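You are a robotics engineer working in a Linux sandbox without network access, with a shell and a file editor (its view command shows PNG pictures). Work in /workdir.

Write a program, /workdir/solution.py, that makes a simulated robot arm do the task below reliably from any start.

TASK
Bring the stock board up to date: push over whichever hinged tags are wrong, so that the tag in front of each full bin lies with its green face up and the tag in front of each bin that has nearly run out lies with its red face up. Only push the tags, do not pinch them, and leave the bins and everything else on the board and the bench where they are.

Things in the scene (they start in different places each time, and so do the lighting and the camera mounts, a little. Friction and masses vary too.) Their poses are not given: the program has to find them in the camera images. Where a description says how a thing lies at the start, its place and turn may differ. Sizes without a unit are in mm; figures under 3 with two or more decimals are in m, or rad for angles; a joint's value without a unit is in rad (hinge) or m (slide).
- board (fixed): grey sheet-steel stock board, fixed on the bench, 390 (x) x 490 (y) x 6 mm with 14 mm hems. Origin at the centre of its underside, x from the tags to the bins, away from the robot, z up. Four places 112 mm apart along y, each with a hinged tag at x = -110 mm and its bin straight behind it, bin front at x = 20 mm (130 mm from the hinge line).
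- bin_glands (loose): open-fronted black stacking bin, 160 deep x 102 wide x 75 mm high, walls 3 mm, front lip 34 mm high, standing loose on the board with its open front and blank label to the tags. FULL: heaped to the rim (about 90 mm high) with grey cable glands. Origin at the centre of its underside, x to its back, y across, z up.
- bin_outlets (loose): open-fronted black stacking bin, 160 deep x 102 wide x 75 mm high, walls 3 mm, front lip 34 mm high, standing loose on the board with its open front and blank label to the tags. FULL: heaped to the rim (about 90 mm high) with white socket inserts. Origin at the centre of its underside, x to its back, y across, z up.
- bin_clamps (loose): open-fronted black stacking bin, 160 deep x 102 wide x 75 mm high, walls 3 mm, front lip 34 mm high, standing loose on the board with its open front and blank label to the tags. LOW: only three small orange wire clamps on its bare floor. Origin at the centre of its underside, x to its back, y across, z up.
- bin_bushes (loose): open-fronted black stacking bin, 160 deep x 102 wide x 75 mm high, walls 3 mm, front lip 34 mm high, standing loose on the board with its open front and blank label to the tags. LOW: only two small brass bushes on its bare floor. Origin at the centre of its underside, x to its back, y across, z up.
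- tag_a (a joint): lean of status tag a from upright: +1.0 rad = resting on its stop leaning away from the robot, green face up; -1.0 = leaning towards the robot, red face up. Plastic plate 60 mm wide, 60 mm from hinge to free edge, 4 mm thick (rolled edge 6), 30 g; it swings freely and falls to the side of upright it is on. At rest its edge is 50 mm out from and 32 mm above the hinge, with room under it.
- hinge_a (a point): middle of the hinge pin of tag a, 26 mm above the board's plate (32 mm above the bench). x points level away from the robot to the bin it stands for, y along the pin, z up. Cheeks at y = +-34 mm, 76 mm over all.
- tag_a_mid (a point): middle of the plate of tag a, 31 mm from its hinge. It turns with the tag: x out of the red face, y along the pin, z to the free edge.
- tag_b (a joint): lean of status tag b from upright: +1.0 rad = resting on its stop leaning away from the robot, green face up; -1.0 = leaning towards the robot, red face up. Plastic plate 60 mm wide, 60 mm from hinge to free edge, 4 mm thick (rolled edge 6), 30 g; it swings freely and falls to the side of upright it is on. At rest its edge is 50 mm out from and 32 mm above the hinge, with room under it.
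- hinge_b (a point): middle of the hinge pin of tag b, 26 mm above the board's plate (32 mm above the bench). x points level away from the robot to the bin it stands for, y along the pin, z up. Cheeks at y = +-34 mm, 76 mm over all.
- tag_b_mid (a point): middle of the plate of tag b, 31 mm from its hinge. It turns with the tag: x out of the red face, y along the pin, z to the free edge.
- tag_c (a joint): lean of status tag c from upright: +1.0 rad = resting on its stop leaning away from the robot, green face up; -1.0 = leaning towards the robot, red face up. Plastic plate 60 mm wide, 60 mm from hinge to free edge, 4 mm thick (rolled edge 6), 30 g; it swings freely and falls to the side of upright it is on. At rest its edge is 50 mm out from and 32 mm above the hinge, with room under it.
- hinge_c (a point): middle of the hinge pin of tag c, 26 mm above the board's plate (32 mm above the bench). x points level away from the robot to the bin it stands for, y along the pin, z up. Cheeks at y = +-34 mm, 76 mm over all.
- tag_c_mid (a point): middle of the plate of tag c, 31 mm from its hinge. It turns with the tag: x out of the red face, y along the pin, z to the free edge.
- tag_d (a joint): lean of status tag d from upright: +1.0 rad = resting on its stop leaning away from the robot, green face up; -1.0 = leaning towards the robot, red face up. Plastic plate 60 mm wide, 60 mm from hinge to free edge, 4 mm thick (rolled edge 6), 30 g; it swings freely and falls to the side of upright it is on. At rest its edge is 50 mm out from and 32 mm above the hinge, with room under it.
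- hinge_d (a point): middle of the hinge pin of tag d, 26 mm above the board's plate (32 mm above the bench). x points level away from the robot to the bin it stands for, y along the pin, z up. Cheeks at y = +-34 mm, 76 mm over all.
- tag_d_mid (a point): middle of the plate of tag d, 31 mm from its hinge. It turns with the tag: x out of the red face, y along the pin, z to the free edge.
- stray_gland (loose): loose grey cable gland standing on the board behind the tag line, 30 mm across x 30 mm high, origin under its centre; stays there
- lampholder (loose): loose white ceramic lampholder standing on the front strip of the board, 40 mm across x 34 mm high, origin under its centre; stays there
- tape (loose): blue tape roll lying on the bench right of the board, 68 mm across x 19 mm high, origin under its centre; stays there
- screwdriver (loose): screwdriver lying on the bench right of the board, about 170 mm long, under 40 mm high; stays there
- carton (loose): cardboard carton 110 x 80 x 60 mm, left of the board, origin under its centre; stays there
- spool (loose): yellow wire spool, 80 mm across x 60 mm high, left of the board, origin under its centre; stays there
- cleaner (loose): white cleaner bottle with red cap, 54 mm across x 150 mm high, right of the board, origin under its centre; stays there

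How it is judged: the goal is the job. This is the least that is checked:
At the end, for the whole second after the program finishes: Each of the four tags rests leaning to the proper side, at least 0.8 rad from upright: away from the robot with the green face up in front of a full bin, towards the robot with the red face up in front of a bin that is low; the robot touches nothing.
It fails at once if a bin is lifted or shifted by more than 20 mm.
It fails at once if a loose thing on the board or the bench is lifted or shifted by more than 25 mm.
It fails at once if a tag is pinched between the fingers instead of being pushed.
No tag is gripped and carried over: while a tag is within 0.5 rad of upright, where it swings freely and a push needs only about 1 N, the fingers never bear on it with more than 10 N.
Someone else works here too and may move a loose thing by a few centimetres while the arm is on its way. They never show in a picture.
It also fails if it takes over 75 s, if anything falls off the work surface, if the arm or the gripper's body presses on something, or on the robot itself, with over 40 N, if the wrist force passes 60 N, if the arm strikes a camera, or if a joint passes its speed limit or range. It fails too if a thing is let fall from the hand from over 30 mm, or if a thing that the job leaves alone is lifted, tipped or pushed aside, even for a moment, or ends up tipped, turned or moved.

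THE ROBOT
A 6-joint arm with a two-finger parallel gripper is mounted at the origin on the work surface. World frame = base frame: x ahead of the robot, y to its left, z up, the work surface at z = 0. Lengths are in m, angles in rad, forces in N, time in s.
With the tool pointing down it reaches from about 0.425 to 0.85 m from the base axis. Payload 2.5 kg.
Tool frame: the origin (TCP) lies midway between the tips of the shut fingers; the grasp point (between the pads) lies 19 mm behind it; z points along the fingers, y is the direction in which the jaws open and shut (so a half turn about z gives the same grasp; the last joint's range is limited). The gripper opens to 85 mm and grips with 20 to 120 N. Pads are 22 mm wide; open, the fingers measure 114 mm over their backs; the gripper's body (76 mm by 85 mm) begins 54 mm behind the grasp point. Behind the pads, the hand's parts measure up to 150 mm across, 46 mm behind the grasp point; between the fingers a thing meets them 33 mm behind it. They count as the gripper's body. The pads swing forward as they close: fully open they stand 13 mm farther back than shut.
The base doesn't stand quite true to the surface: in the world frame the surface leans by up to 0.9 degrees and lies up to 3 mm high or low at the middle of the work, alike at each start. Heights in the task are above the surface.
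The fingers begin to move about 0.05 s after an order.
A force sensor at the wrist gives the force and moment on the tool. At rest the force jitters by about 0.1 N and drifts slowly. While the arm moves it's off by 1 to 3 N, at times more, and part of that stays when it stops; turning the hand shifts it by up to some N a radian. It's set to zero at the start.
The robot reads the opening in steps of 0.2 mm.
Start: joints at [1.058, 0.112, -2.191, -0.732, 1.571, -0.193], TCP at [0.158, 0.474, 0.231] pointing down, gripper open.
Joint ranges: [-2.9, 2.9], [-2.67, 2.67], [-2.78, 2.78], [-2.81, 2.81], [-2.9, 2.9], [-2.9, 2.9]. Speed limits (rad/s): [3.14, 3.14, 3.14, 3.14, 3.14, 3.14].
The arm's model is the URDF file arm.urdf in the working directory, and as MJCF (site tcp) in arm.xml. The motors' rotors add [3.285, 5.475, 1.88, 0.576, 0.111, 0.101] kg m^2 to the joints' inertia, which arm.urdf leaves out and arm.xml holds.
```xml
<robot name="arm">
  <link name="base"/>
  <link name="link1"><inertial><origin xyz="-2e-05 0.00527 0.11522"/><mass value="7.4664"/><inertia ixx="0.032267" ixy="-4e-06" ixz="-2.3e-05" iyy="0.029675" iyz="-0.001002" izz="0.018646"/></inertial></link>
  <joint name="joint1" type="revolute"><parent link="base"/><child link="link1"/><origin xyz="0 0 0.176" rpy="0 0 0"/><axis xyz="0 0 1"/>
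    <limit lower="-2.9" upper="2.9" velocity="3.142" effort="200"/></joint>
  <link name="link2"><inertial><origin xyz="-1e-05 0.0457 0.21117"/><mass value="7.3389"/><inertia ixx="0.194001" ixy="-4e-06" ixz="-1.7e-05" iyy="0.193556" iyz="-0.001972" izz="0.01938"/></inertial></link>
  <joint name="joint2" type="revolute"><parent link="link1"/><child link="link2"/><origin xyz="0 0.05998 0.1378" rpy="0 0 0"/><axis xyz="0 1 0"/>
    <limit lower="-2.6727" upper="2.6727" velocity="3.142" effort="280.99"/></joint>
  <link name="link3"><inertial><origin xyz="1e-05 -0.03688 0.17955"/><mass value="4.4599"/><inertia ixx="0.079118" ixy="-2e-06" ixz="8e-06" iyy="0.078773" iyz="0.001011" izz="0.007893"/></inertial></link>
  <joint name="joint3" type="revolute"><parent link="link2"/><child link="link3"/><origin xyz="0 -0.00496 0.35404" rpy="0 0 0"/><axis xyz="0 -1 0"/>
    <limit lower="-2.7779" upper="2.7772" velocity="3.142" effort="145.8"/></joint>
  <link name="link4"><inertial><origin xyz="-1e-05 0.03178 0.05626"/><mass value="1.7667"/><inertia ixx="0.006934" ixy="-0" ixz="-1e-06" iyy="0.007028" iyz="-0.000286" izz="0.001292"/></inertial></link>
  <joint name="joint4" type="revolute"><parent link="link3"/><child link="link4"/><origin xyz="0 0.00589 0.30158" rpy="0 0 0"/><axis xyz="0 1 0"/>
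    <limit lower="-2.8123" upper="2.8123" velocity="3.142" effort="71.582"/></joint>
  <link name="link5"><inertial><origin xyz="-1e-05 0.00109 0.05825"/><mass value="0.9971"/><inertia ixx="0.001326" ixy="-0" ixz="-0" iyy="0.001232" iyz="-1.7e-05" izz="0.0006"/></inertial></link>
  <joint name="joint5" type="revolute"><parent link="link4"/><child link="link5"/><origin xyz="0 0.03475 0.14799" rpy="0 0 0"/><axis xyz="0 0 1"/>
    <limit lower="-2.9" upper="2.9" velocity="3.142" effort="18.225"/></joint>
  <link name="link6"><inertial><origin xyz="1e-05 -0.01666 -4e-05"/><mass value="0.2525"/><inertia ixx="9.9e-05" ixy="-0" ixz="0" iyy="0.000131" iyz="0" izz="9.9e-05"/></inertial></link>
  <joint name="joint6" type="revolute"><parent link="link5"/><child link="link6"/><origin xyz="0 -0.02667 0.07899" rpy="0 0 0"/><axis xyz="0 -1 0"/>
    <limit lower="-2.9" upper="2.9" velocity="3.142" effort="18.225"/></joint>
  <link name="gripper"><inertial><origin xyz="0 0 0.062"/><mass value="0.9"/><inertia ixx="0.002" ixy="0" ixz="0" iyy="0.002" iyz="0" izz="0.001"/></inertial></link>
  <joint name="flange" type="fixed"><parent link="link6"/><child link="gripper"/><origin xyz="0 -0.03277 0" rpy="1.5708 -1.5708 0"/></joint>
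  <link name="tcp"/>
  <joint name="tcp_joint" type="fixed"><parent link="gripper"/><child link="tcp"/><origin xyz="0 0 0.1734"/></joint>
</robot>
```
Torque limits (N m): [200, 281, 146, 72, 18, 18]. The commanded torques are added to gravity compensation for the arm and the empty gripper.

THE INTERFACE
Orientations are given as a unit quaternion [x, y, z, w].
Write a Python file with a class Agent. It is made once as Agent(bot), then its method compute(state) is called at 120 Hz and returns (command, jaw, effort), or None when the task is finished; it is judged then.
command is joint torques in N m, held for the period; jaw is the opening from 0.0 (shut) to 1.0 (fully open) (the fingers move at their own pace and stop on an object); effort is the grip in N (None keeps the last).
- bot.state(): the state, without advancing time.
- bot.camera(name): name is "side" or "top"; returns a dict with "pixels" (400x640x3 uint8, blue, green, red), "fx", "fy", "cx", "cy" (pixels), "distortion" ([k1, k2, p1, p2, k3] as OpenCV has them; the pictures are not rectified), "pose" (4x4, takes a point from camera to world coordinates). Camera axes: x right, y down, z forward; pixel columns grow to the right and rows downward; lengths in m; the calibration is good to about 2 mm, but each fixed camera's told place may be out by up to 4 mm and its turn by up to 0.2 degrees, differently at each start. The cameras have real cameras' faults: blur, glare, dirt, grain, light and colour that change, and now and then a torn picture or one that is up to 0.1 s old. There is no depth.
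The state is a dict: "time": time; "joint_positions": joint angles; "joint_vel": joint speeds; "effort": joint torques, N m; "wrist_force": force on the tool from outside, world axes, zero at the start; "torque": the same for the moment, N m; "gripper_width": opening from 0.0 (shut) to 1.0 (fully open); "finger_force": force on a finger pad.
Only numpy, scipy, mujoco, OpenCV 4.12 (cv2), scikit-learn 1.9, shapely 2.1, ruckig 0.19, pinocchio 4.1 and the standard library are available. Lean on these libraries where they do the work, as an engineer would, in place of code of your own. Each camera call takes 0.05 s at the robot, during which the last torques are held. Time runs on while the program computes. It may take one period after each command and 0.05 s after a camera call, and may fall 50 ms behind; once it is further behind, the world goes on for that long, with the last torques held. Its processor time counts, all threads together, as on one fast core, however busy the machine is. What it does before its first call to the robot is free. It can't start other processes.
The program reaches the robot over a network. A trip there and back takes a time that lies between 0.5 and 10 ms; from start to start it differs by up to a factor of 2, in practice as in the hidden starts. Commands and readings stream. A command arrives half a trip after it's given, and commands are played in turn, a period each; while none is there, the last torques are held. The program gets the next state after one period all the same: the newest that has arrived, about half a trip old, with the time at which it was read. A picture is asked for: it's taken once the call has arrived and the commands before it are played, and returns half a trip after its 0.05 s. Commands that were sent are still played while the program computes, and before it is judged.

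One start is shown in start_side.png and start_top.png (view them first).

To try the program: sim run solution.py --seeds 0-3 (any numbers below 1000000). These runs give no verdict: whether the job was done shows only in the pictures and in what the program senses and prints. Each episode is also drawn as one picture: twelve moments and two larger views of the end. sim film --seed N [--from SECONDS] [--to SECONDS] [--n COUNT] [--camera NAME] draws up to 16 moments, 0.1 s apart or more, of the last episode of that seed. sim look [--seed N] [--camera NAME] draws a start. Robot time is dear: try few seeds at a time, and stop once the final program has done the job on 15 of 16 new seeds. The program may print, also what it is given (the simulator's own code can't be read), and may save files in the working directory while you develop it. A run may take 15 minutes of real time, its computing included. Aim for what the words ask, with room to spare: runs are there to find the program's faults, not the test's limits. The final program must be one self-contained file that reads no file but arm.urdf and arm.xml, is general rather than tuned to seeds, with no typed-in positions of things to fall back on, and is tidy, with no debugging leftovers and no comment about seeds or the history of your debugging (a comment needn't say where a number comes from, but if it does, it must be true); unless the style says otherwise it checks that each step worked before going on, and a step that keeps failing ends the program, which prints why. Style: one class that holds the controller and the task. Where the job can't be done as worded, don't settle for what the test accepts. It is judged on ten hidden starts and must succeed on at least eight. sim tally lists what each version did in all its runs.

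View /workdir/start_side.png

View /workdir/start_top.png

```bash
cd /workdir; ls -la; cat arm.xml; sim --help; nproc
```

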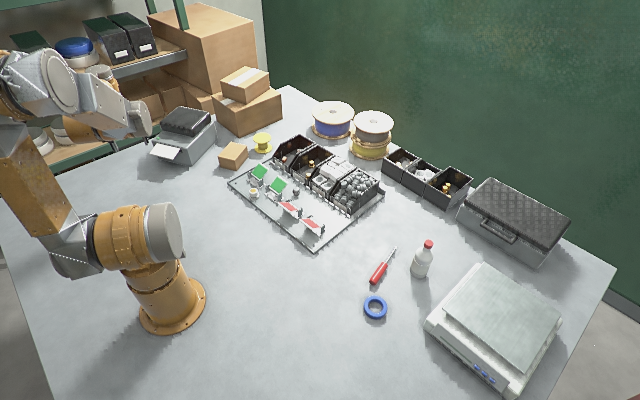

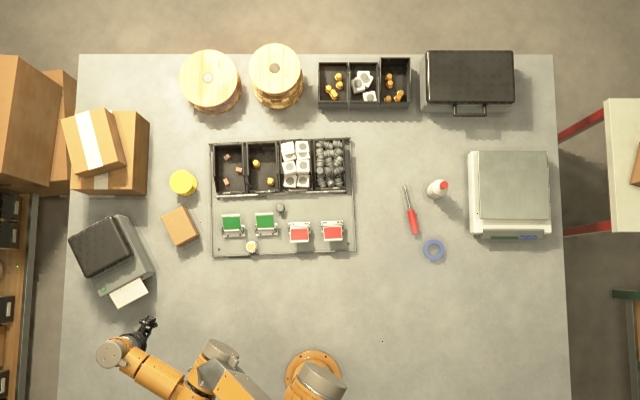

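```text
total 664
drwxr-xr-x  3 agent agent   4096 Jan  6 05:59 .
drwxr-xr-x 23 root  root    4096 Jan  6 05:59 ..
-rw-r--r--  1 agent agent   3065 Jan  1  1970 arm.urdf
-rw-r--r--  1 agent agent   2103 Jan  1  1970 arm.xml
drwxr-xr-x  2 agent agent   4096 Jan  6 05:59 pics
-rw-r--r--  1 agent agent 368189 Jan  1  1970 start_side.png
-rw-r--r--  1 agent agent 289741 Jan  1  1970 start_top.png
<mujoco model="arm">
  <compiler angle="radian" eulerseq="XYZ"/>
  <worldbody>
    <body name="link1" pos="0 0 0.176" euler="0 0 0">
      <joint name="joint1" axis="0 0 1" range="-2.9 2.9" armature="3.28"/>
      <inertial pos="-2e-05 0.00527 0.11522" mass="7.4664" fullinertia="0.032267 0.029675 0.018646 -4e-06 -2.3e-05 -0.001002"/>
      <body name="link2" pos="0 0.05998 0.1378" euler="0 0 0">
        <joint name="joint2" axis="0 1 0" range="-2.6727 2.6727" armature="5.47"/>
        <inertial pos="-1e-05 0.0457 0.21117" mass="7.3389" fullinertia="0.194001 0.193556 0.01938 -4e-06 -1.7e-05 -0.001972"/>
        <body name="link3" pos="0 -0.00496 0.35404" euler="0 0 0">
          <joint name="joint3" axis="0 -1 0" range="-2.7779 2.7772" armature="1.88"/>
          <inertial pos="1e-05 -0.03688 0.17955" mass="4.4599" fullinertia="0.079118 0.078773 0.007893 -2e-06 8e-06 0.001011"/>
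          <body name="link4" pos="0 0.00589 0.30158" euler="0 0 0">
            <joint name="joint4" axis="0 1 0" range="-2.8123 2.8123" armature="0.576"/>
            <inertial pos="-1e-05 0.03178 0.05626" mass="1.7667" fullinertia="0.006934 0.007028 0.001292 -0 -1e-06 -0.000286"/>
            <body name="link5" pos="0 0.03475 0.14799" euler="0 0 0">
              <joint name="joint5" axis="0 0 1" range="-2.9 2.9" armature="0.111"/>
              <inertial pos="-1e-05 0.00109 0.05825" mass="0.9971" fullinertia="0.001326 0.001232 0.0006 -0 -0 -1.7e-05"/>
              <body name="link6" pos="0 -0.02667 0.07899" euler="0 0 0">
                <joint name="joint6" axis="0 -1 0" range="-2.9 2.9" armature="0.101"/>
                <inertial pos="1e-05 -0.01666 -4e-05" mass="0.2525" fullinertia="9.9e-05 0.000131 9.9e-05 -0 0 0"/>
                <body name="gripper" pos="0 -0.03277 0" euler="1.5708 -1.5708 0">
                  <inertial pos="0 0 0.062" mass="0.9" diaginertia="0.002 0.002 0.001"/>
                  <site name="tcp" pos="0 0 0.1734"/>
                </body>
              </body>
            </body>
          </body>
        </body>
      </body>
    </body>
  </worldbody>
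</mujoco>usage: sim [-h] {run,look,film,tally} ...

positional arguments:
  {run,look,film,tally}

options:
  -h, --help            show this help message and exit
4
```

```bash
cd /workdir; for c in run look film tally; do sim $c --help; done; sim look --seed 1; sim look --seed 2 --camera top; ls -la pics; python -c "import matplotlib; print('mpl')"
```

```text
usage: sim run [-h] [--seeds SEEDS] [--film] program

positional arguments:
  program

options:
  -h, --help     show this help message and exit
  --seeds SEEDS
  --film
usage: sim look [-h] [--seed SEED] [--camera CAMERA]

options:
  -h, --help       show this help message and exit
  --seed SEED
  --camera CAMERA
usage: sim film [-h] [--seed SEED] [--from START] [--to STOP] [--n N]
                [--camera CAMERA]

options:
  -h, --help       show this help message and exit
  --seed SEED
  --from START
  --to STOP
  --n N
  --camera CAMERA
usage: sim tally [-h] [program]

positional arguments:
  program

options:
  -h, --help  show this help message and exit
picture: /workdir/pics/look_1.png
picture: /workdir/pics/look_2.png
total 812
drwxr-xr-x 2 agent agent   4096 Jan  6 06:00 .
drwxr-xr-x 3 agent agent   4096 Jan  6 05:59 ..
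-rw-r--r-- 1 agent agent 340845 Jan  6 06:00 look_1.png
-rw-r--r-- 1 agent agent 477137 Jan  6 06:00 look_2.png
Traceback (most recent call last):
  File "<string>", line 1, in <module>
    import matplotlib; print('mpl')
    ^^^^^^^^^^^^^^^^^
ModuleNotFoundError: No module named 'matplotlib'
```

View /workdir/pics/look_1.png

View /workdir/pics/look_2.png

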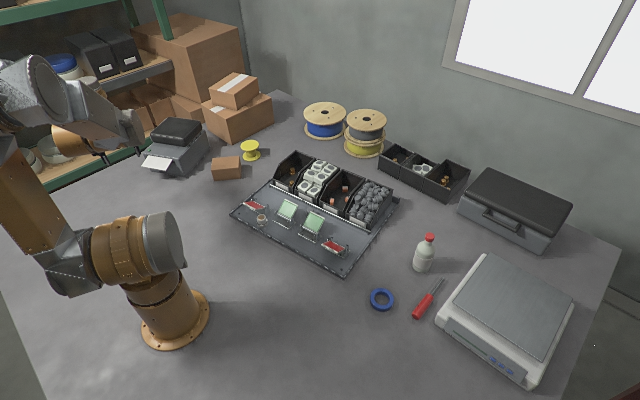

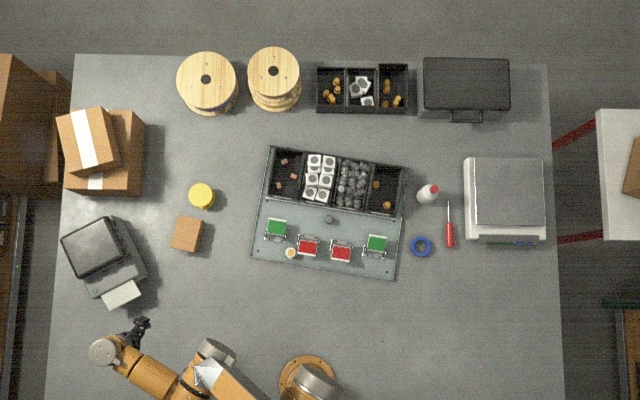

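```bash
cd /workdir; mkdir -p data; cat > grab.py <<'E'
import numpy as np, pickle, time, os
class Agent:
    def __init__(s,bot):
        s.bot=bot
    def compute(s,st):
        d={'top':[], 'side':[]}
        for i in range(3):
            for n in d: d[n].append(s.bot.camera(n))
        name='data/g%d.pkl'%(time.time()*1000)
        pickle.dump(d,open(name,'wb'))
        print(name, st['time'], s.bot.state())
        for n in d: print({k:v for k,v in d[n][0].items() if k!='pixels'})
        return None
E
time sim run grab.py --seeds 0-1; sim run grab.py --seeds 2-11 | grep -E "data/|seed" | cut -c1-100; ls data
```

```text
seed 0: ran (1.62 s)
  peaks (forces smoothed over 0.04 s; joint_speed as a share of its limit): {'wrist_N': 1.31, 'joint_speed': 0.03}
  printed:
    data/g1799215237797.pkl 0.0 {'time': 0.3167, 'joint_positions': array([ 1.05747088,  0.11640559, -2.19829917, -0.72691996,  1.57081139,
           -0.19249819]), 'joint_vel': array([ 0.00132342,  0.00187377,  0.00084424, -0.0018342 , -0.00205141,
           -0.0012561 ]), 'effort': array([ 8.26214975e-02, -2.53515838e+01,  1.96833776e+01, -5.51408661e+00,
           -6.79599861e-03,  1.68223815e-02]), 'wrist_force': array([-0.08740224, -0.09750355,  0.07356885]), 'torque': array([ 0.01052876,  0.00109376, -0.00491813]), 'finger_force': 0.0, 'gripper_width': 1.0008196721311475}
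    {'fx': 509.1, 'fy': 509.1, 'cx': 317.3, 'cy': 206.6, 'distortion': array([-0.0003,  0.    ,  0.    ,  0.    ,  0.    ]), 'pose': array([[-0.00587824, -0.9887189 ,  0.14966761,  0.33026513],
           [-0.99991515,  0.00755152,  0.01061415, -0.04285927],
           [-0.01162463, -0.14959252, -0.9886794 ,  1.7072712 ],
           [ 0.        ,  0.        ,  0.        ,  1.        ]])}
    {'fx': 344.30555555555554, 'fy': 344.30555555555554, 'cx': 319.5, 'cy': 199.5, 'distortion': array([-0.,  0.,  0.,  0.,  0.]), 'pose': array([[ 0.7068875 , -0.48011549,  0.51942197, -0.04764089],
           [-0.70732468, -0.48123403,  0.51778915, -0.65293052],
           [ 0.00136494, -0.73341866, -0.67977585,  0.88637699],
           [ 0.        ,  0.        ,  0.        ,  1.        ]])}
seed 1: ran (1.63 s)
  peaks (forces smoothed over 0.04 s; joint_speed as a share of its limit): {'wrist_N': 1.3, 'joint_speed': 0.03}
  printed:
    data/g1799215235701.pkl 0.0 {'time': 0.3333, 'joint_positions': array([ 1.05746923,  0.11640214, -2.19830362, -0.72691913,  1.57080754,
           -0.19249723]), 'joint_vel': array([ 1.12263154e-03,  5.96258964e-04, -5.62520572e-04, -2.55653038e-03,
           -4.95471100e-05,  1.95558140e-04]), 'effort': array([ 7.48011914e-02, -2.53731033e+01,  1.96559625e+01, -5.49386131e+00,
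           -2.23502662e-05, -7.20782447e-03]), 'wrist_force': array([ 0.0241742 , -0.09987308, -0.05847799]), 'torque': array([ 0.00364359, -0.00330278,  0.01713022]), 'finger_force': 0.0, 'gripper_width': 1.0008196721311475}
    {'fx': 509.1, 'fy': 509.1, 'cx': 317.3, 'cy': 206.6, 'distortion': array([-0.0003,  0.    ,  0.    ,  0.    ,  0.    ]), 'pose': array([[-0.01999889, -0.98767315,  0.15524751,  0.3151435 ],
           [-0.99966614,  0.0222946 ,  0.01306019, -0.03332299],
           [-0.01636038, -0.15493449, -0.98778927,  1.72997935],
           [ 0.        ,  0.        ,  0.        ,  1.        ]])}
    {'fx': 344.30555555555554, 'fy': 344.30555555555554, 'cx': 319.5, 'cy': 199.5, 'distortion': array([-0.,  0.,  0.,  0.,  0.]), 'pose': array([[ 0.68947713, -0.51057364,  0.51374686, -0.04818607],
           [-0.72386632, -0.46097419,  0.51334232, -0.63857068],
           [-0.02527501, -0.72582184, -0.68741823,  0.90073218],
           [ 0.        ,  0.        ,  0.        ,  1.        ]])}
2 run
seed 2: ran (1.62 s)
    data/g1799215244376.pkl 0.0 {'time': 0.325, 'joint_positions': array([ 1.05746919,  0.11640318, 
seed 3: ran (1.62 s)
    data/g1799215247161.pkl 0.0 {'time': 0.3167, 'joint_positions': array([ 1.05747756,  0.11640211,
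seed 4: ran (1.63 s)
    data/g1799215247305.pkl 0.0 {'time': 0.3333, 'joint_positions': array([ 1.05747359,  0.11640532,
seed 5: ran (1.63 s)
    data/g1799215247747.pkl 0.0 {'time': 0.3333, 'joint_positions': array([ 1.057476  ,  0.116407  ,
seed 6: ran (1.63 s)
    data/g1799215252584.pkl 0.0 {'time': 0.3333, 'joint_positions': array([ 1.05747295,  0.11640759,
seed 7: ran (1.62 s)
    data/g1799215255093.pkl 0.0 {'time': 0.325, 'joint_positions': array([ 1.05747341,  0.1164104 , 
seed 8: ran (1.63 s)
    data/g1799215255632.pkl 0.0 {'time': 0.3333, 'joint_positions': array([ 1.0574723 ,  0.1164091 ,
seed 9: ran (1.62 s)
    data/g1799215256342.pkl 0.0 {'time': 0.325, 'joint_positions': array([ 1.05747355,  0.11640566, 
seed 10: ran (1.62 s)
    data/g1799215260205.pkl 0.0 {'time': 0.325, 'joint_positions': array([ 1.05747129,  0.11640685, 
seed 11: ran (1.62 s)
    data/g1799215261910.pkl 0.0 {'time': 0.325, 'joint_positions': array([ 1.05746759,  0.11640418, 
g1799215235701.pkl
g1799215237797.pkl
g1799215244376.pkl
g1799215247161.pkl
g1799215247305.pkl
g1799215247747.pkl
g1799215252584.pkl
g1799215255093.pkl
g1799215255632.pkl
g1799215256342.pkl
g1799215260205.pkl
g1799215261910.pkl

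real	0m8.854s
user	0m0.034s
sys	0m0.017s
```

```bash
cd /workdir; cat > view.py <<'E'
import numpy as np,cv2,pickle,glob
def proj(c,P):
    T=c['pose'];p=(P-T[:3,3])@T[:3,:3]
    return np.stack([c['fx']*p[...,0]/p[...,2]+c['cx'],c['fy']*p[...,1]/p[...,2]+c['cy']],-1)
def ortho(c,img,z,res=.0015):
    X,Y=np.meshgrid(np.arange(.92,.32,-res),np.arange(.42,-.38,-res),indexing='ij')
    uv=proj(c,np.stack([X,Y,X*0+z],-1)).astype(np.float32)
    return cv2.remap(img,uv[...,0],uv[...,1],cv2.INTER_CUBIC)
if __name__=='__main__':
  for n in ['top','side']:
    o=[]
    for f in sorted(glob.glob('data/g*.pkl')):
        d=pickle.load(open(f,'rb'))
        o.append(ortho(d[n][0],np.median([c['pixels'] for c in d[n]],0).astype(np.uint8),.04))
    cv2.imwrite(f'o_{n}.png',np.vstack([np.hstack(o[i:i+3]) for i in range(0,12,3)]))
E
python view.py
```

View /workdir/o_top.png

View /workdir/o_side.png

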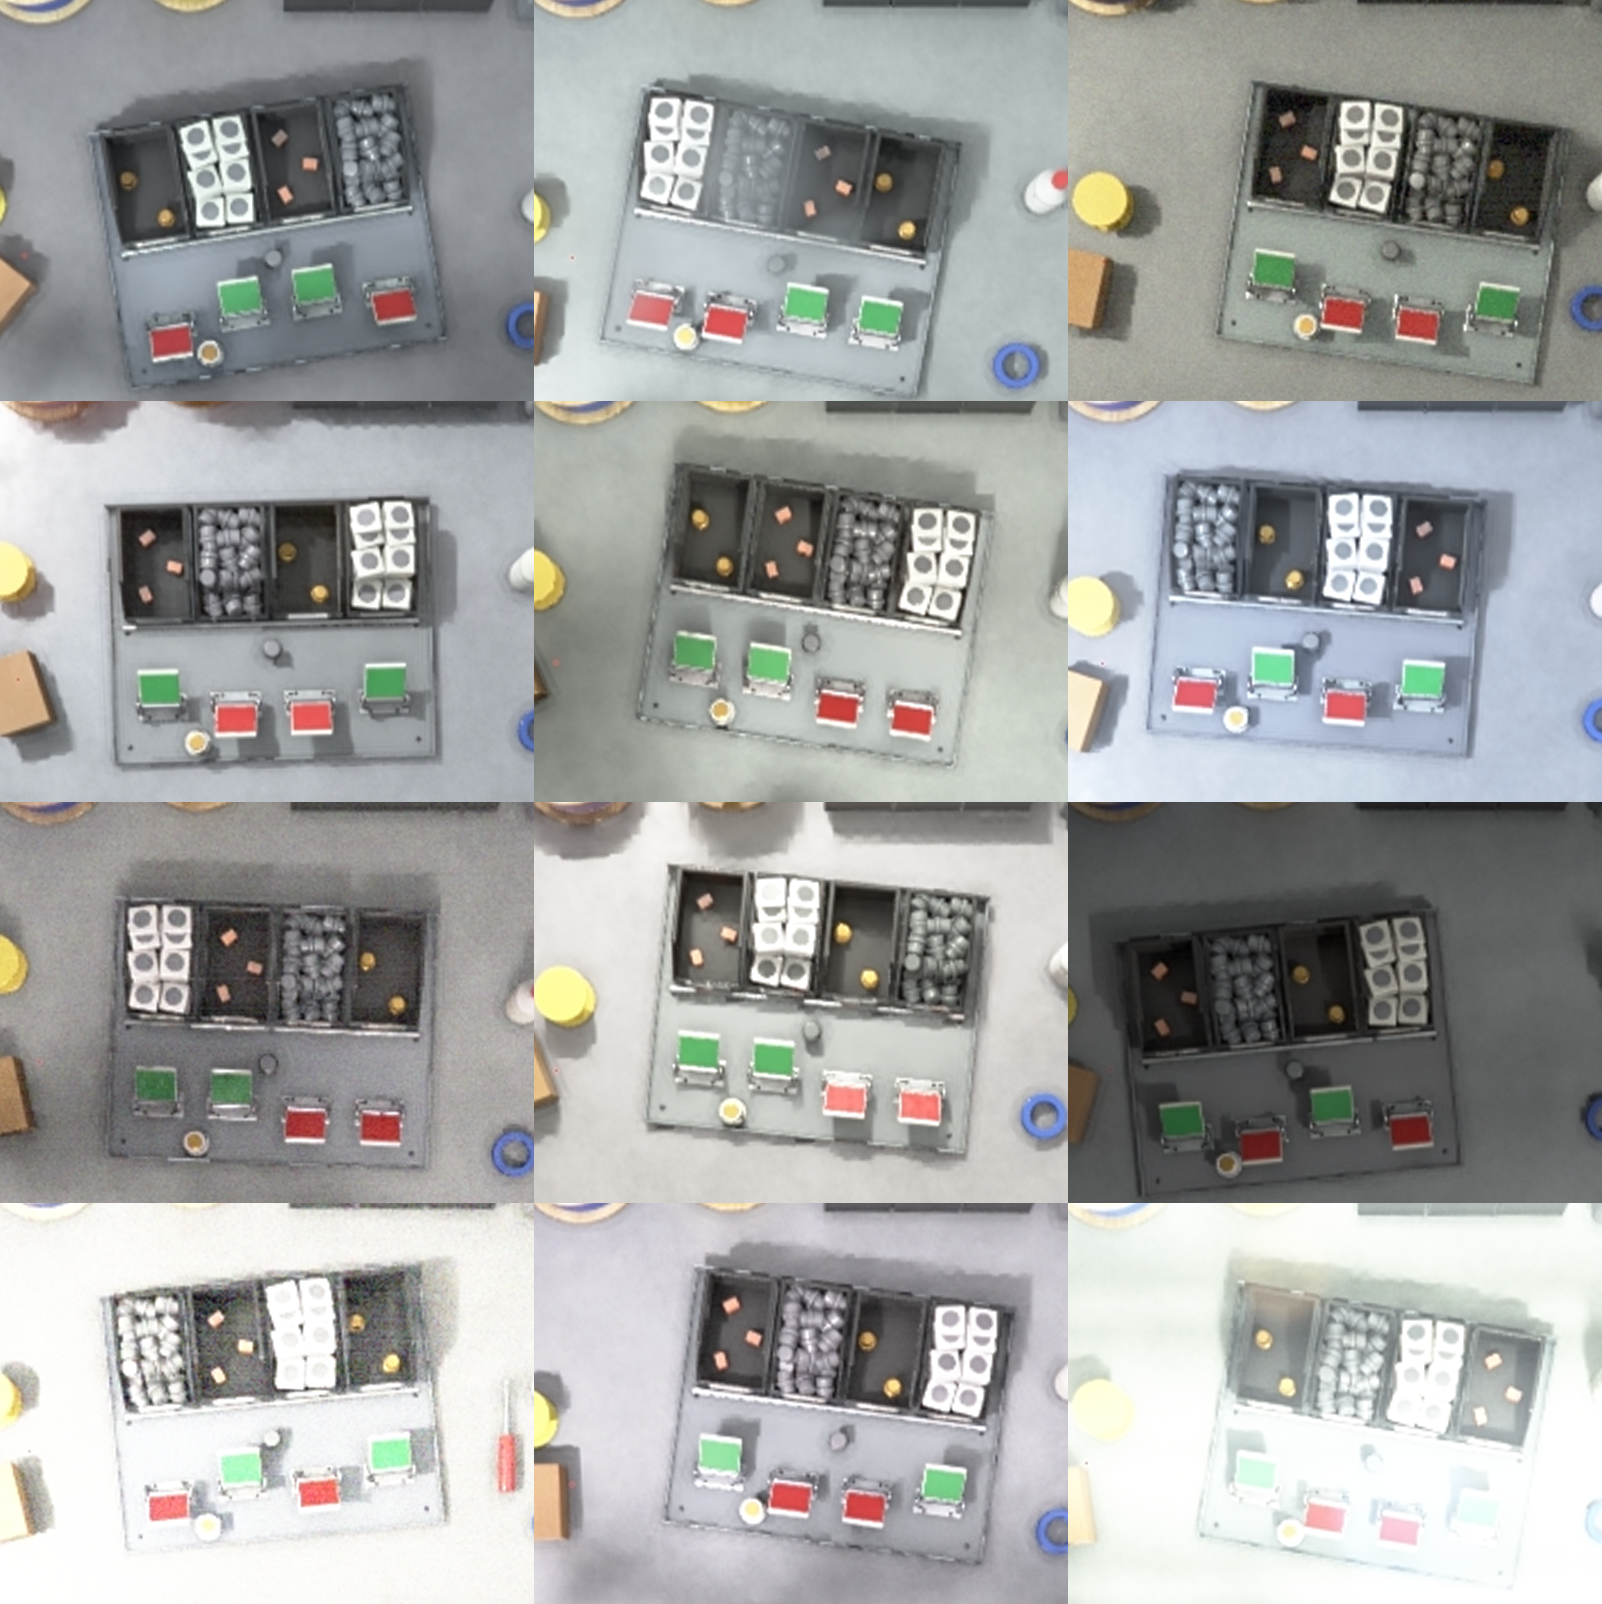

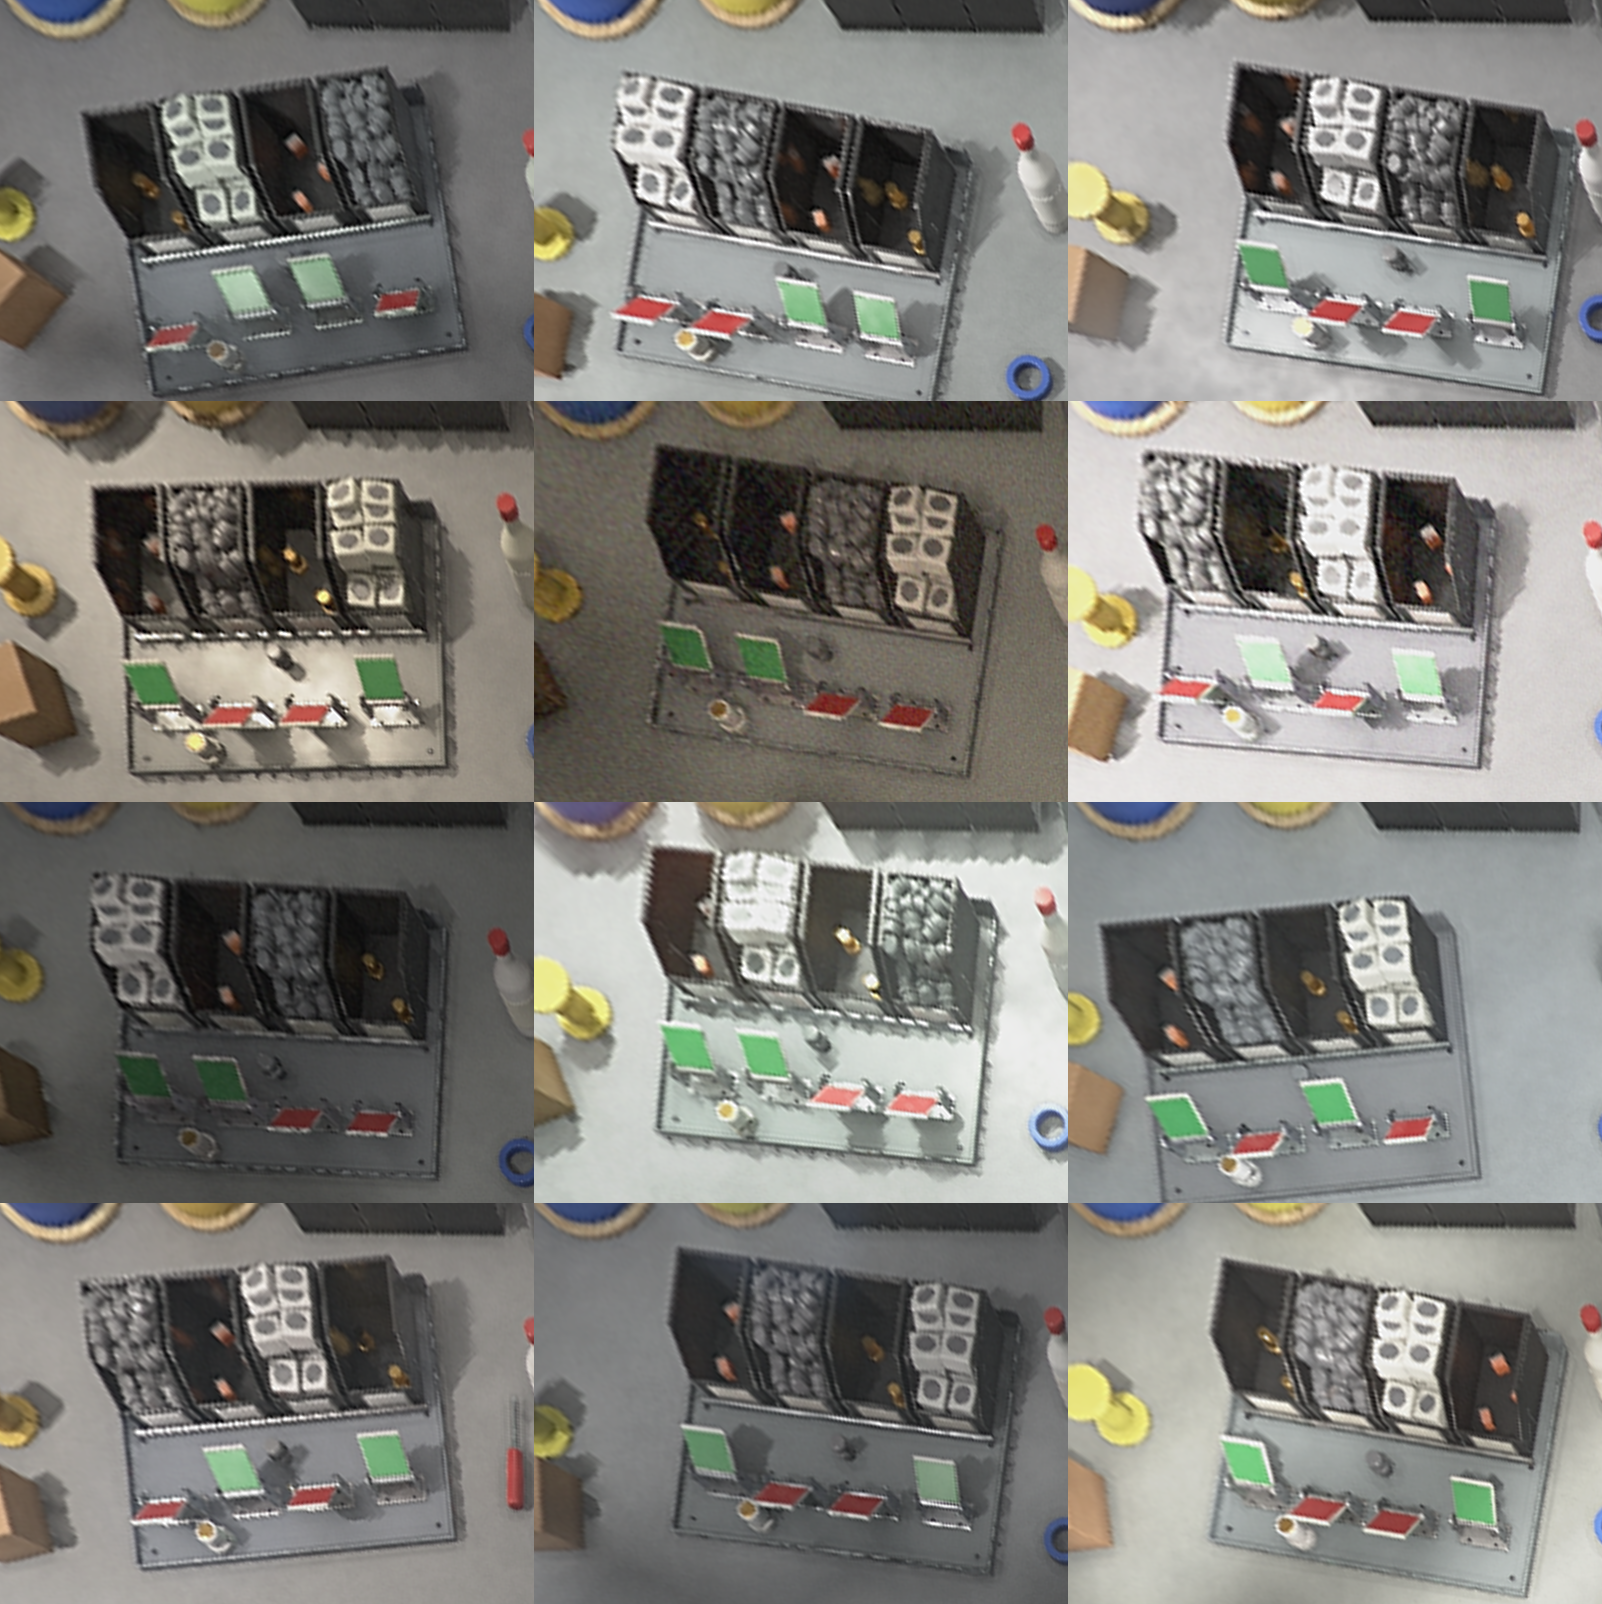

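```bash
cd /workdir; cat > z.py <<'E'
import numpy as np,cv2,pickle,glob,mujoco
from view import proj
fs=sorted(glob.glob('data/g*.pkl'));o=[]
for f in [fs[3],fs[10]]:
  d=pickle.load(open(f,'rb'))
  for n in d:
    im=np.mean([c['pixels'] for c in d[n]],0).astype(np.uint8)
    u,v=proj(d[n][0],np.array([.48,.0,.04])).astype(int)
    o.append(cv2.resize(im[v-50:v+50,u-80:u+80],None,fx=5,fy=5,interpolation=cv2.INTER_CUBIC))
cv2.imwrite('z.png',np.vstack([np.hstack(o[:2]),np.hstack(o[2:])]))
m=mujoco.MjModel.from_xml_path('arm.xml');D=mujoco.MjData(m)
D.qpos[:]=[1.058, 0.112, -2.191, -0.732, 1.571, -0.193];mujoco.mj_forward(m,D);print(D.site_xpos,D.site_xmat.reshape(3,3).round(3),D.qfrc_bias)
D.qpos[:]=[1.05747088,0.11640559,-2.19829917,-0.72691996,1.57081139,-0.19249819];mujoco.mj_forward(m,D);print(D.site_xpos)
for f in fs:
  d=pickle.load(open(f,'rb'));print(d['top'][0]['distortion'],d['side'][0]['distortion'],[[round(c['pixels'].mean(),1) for c in d[n]] for n in d])
E
python z.py
```

View /workdir/z.png

```text
[[0.15739068 0.4746168  0.23112627]] [[ 0.314  0.949 -0.   ]
 [ 0.949 -0.314 -0.   ]
 [-0.    -0.    -1.   ]] [ 0.00000000e+00 -2.49670041e+01  2.00170725e+01 -5.55830857e+00
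  1.47529811e-04  1.93690141e-08]
[[0.15533945 0.47035994 0.22456115]]
[-0.0003  0.      0.      0.      0.    ] [-0.  0.  0.  0.  0.] [[np.float64(123.4), np.float64(123.4), np.float64(123.4)], [np.float64(106.3), np.float64(99.2), np.float64(109.1)]]
[-0.0003  0.      0.      0.      0.    ] [-0.  0.  0.  0.  0.] [[np.float64(146.5), np.float64(146.5), np.float64(146.5)], [np.float64(129.4), np.float64(120.5), np.float64(124.6)]]
[-0.0003  0.      0.      0.      0.    ] [-0.  0.  0.  0.  0.] [[np.float64(117.2), np.float64(117.7), np.float64(117.5)], [np.float64(120.6), np.float64(120.4), np.float64(120.5)]]
[-0.0003  0.      0.      0.      0.    ] [-0.  0.  0.  0.  0.] [[np.float64(138.9), np.float64(139.1), np.float64(139.4)], [np.float64(99.0), np.float64(98.2), np.float64(110.5)]]
[-0.0003  0.      0.      0.      0.    ] [-0.  0.  0.  0.  0.] [[np.float64(138.1), np.float64(138.5), np.float64(138.0)], [np.float64(84.0), np.float64(79.3), np.float64(94.1)]]
[-0.0003  0.      0.      0.      0.    ] [-0.  0.  0.  0.  0.] [[np.float64(160.0), np.float64(160.0), np.float64(160.0)], [np.float64(175.2), np.float64(136.7), np.float64(167.5)]]
[-0.0003  0.      0.      0.      0.    ] [-0.  0.  0.  0.  0.] [[np.float64(123.8), np.float64(123.4), np.float64(123.5)], [np.float64(80.1), np.float64(79.3), np.float64(81.3)]]
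[-0.0003  0.      0.      0.      0.    ] [-0.  0.  0.  0.  0.] [[np.float64(163.9), np.float64(164.0), np.float64(163.7)], [np.float64(141.7), np.float64(133.3), np.float64(141.6)]]
[-0.0003  0.      0.      0.      0.    ] [-0.  0.  0.  0.  0.] [[np.float64(65.7), np.float64(65.2), np.float64(64.9)], [np.float64(122.2), np.float64(121.9), np.float64(122.2)]]
[-0.0003  0.      0.      0.      0.    ] [-0.  0.  0.  0.  0.] [[np.float64(197.9), np.float64(198.7), np.float64(198.3)], [np.float64(104.8), np.float64(101.0), np.float64(125.1)]]
[-0.0003  0.      0.      0.      0.    ] [-0.  0.  0.  0.  0.] [[np.float64(158.9), np.float64(158.6), np.float64(158.7)], [np.float64(100.1), np.float64(99.4), np.float64(102.0)]]
[-0.0003  0.      0.      0.      0.    ] [-0.  0.  0.  0.  0.] [[np.float64(209.5), np.float64(209.6), np.float64(210.6)], [np.float64(131.5), np.float64(124.9), np.float64(132.5)]]
```

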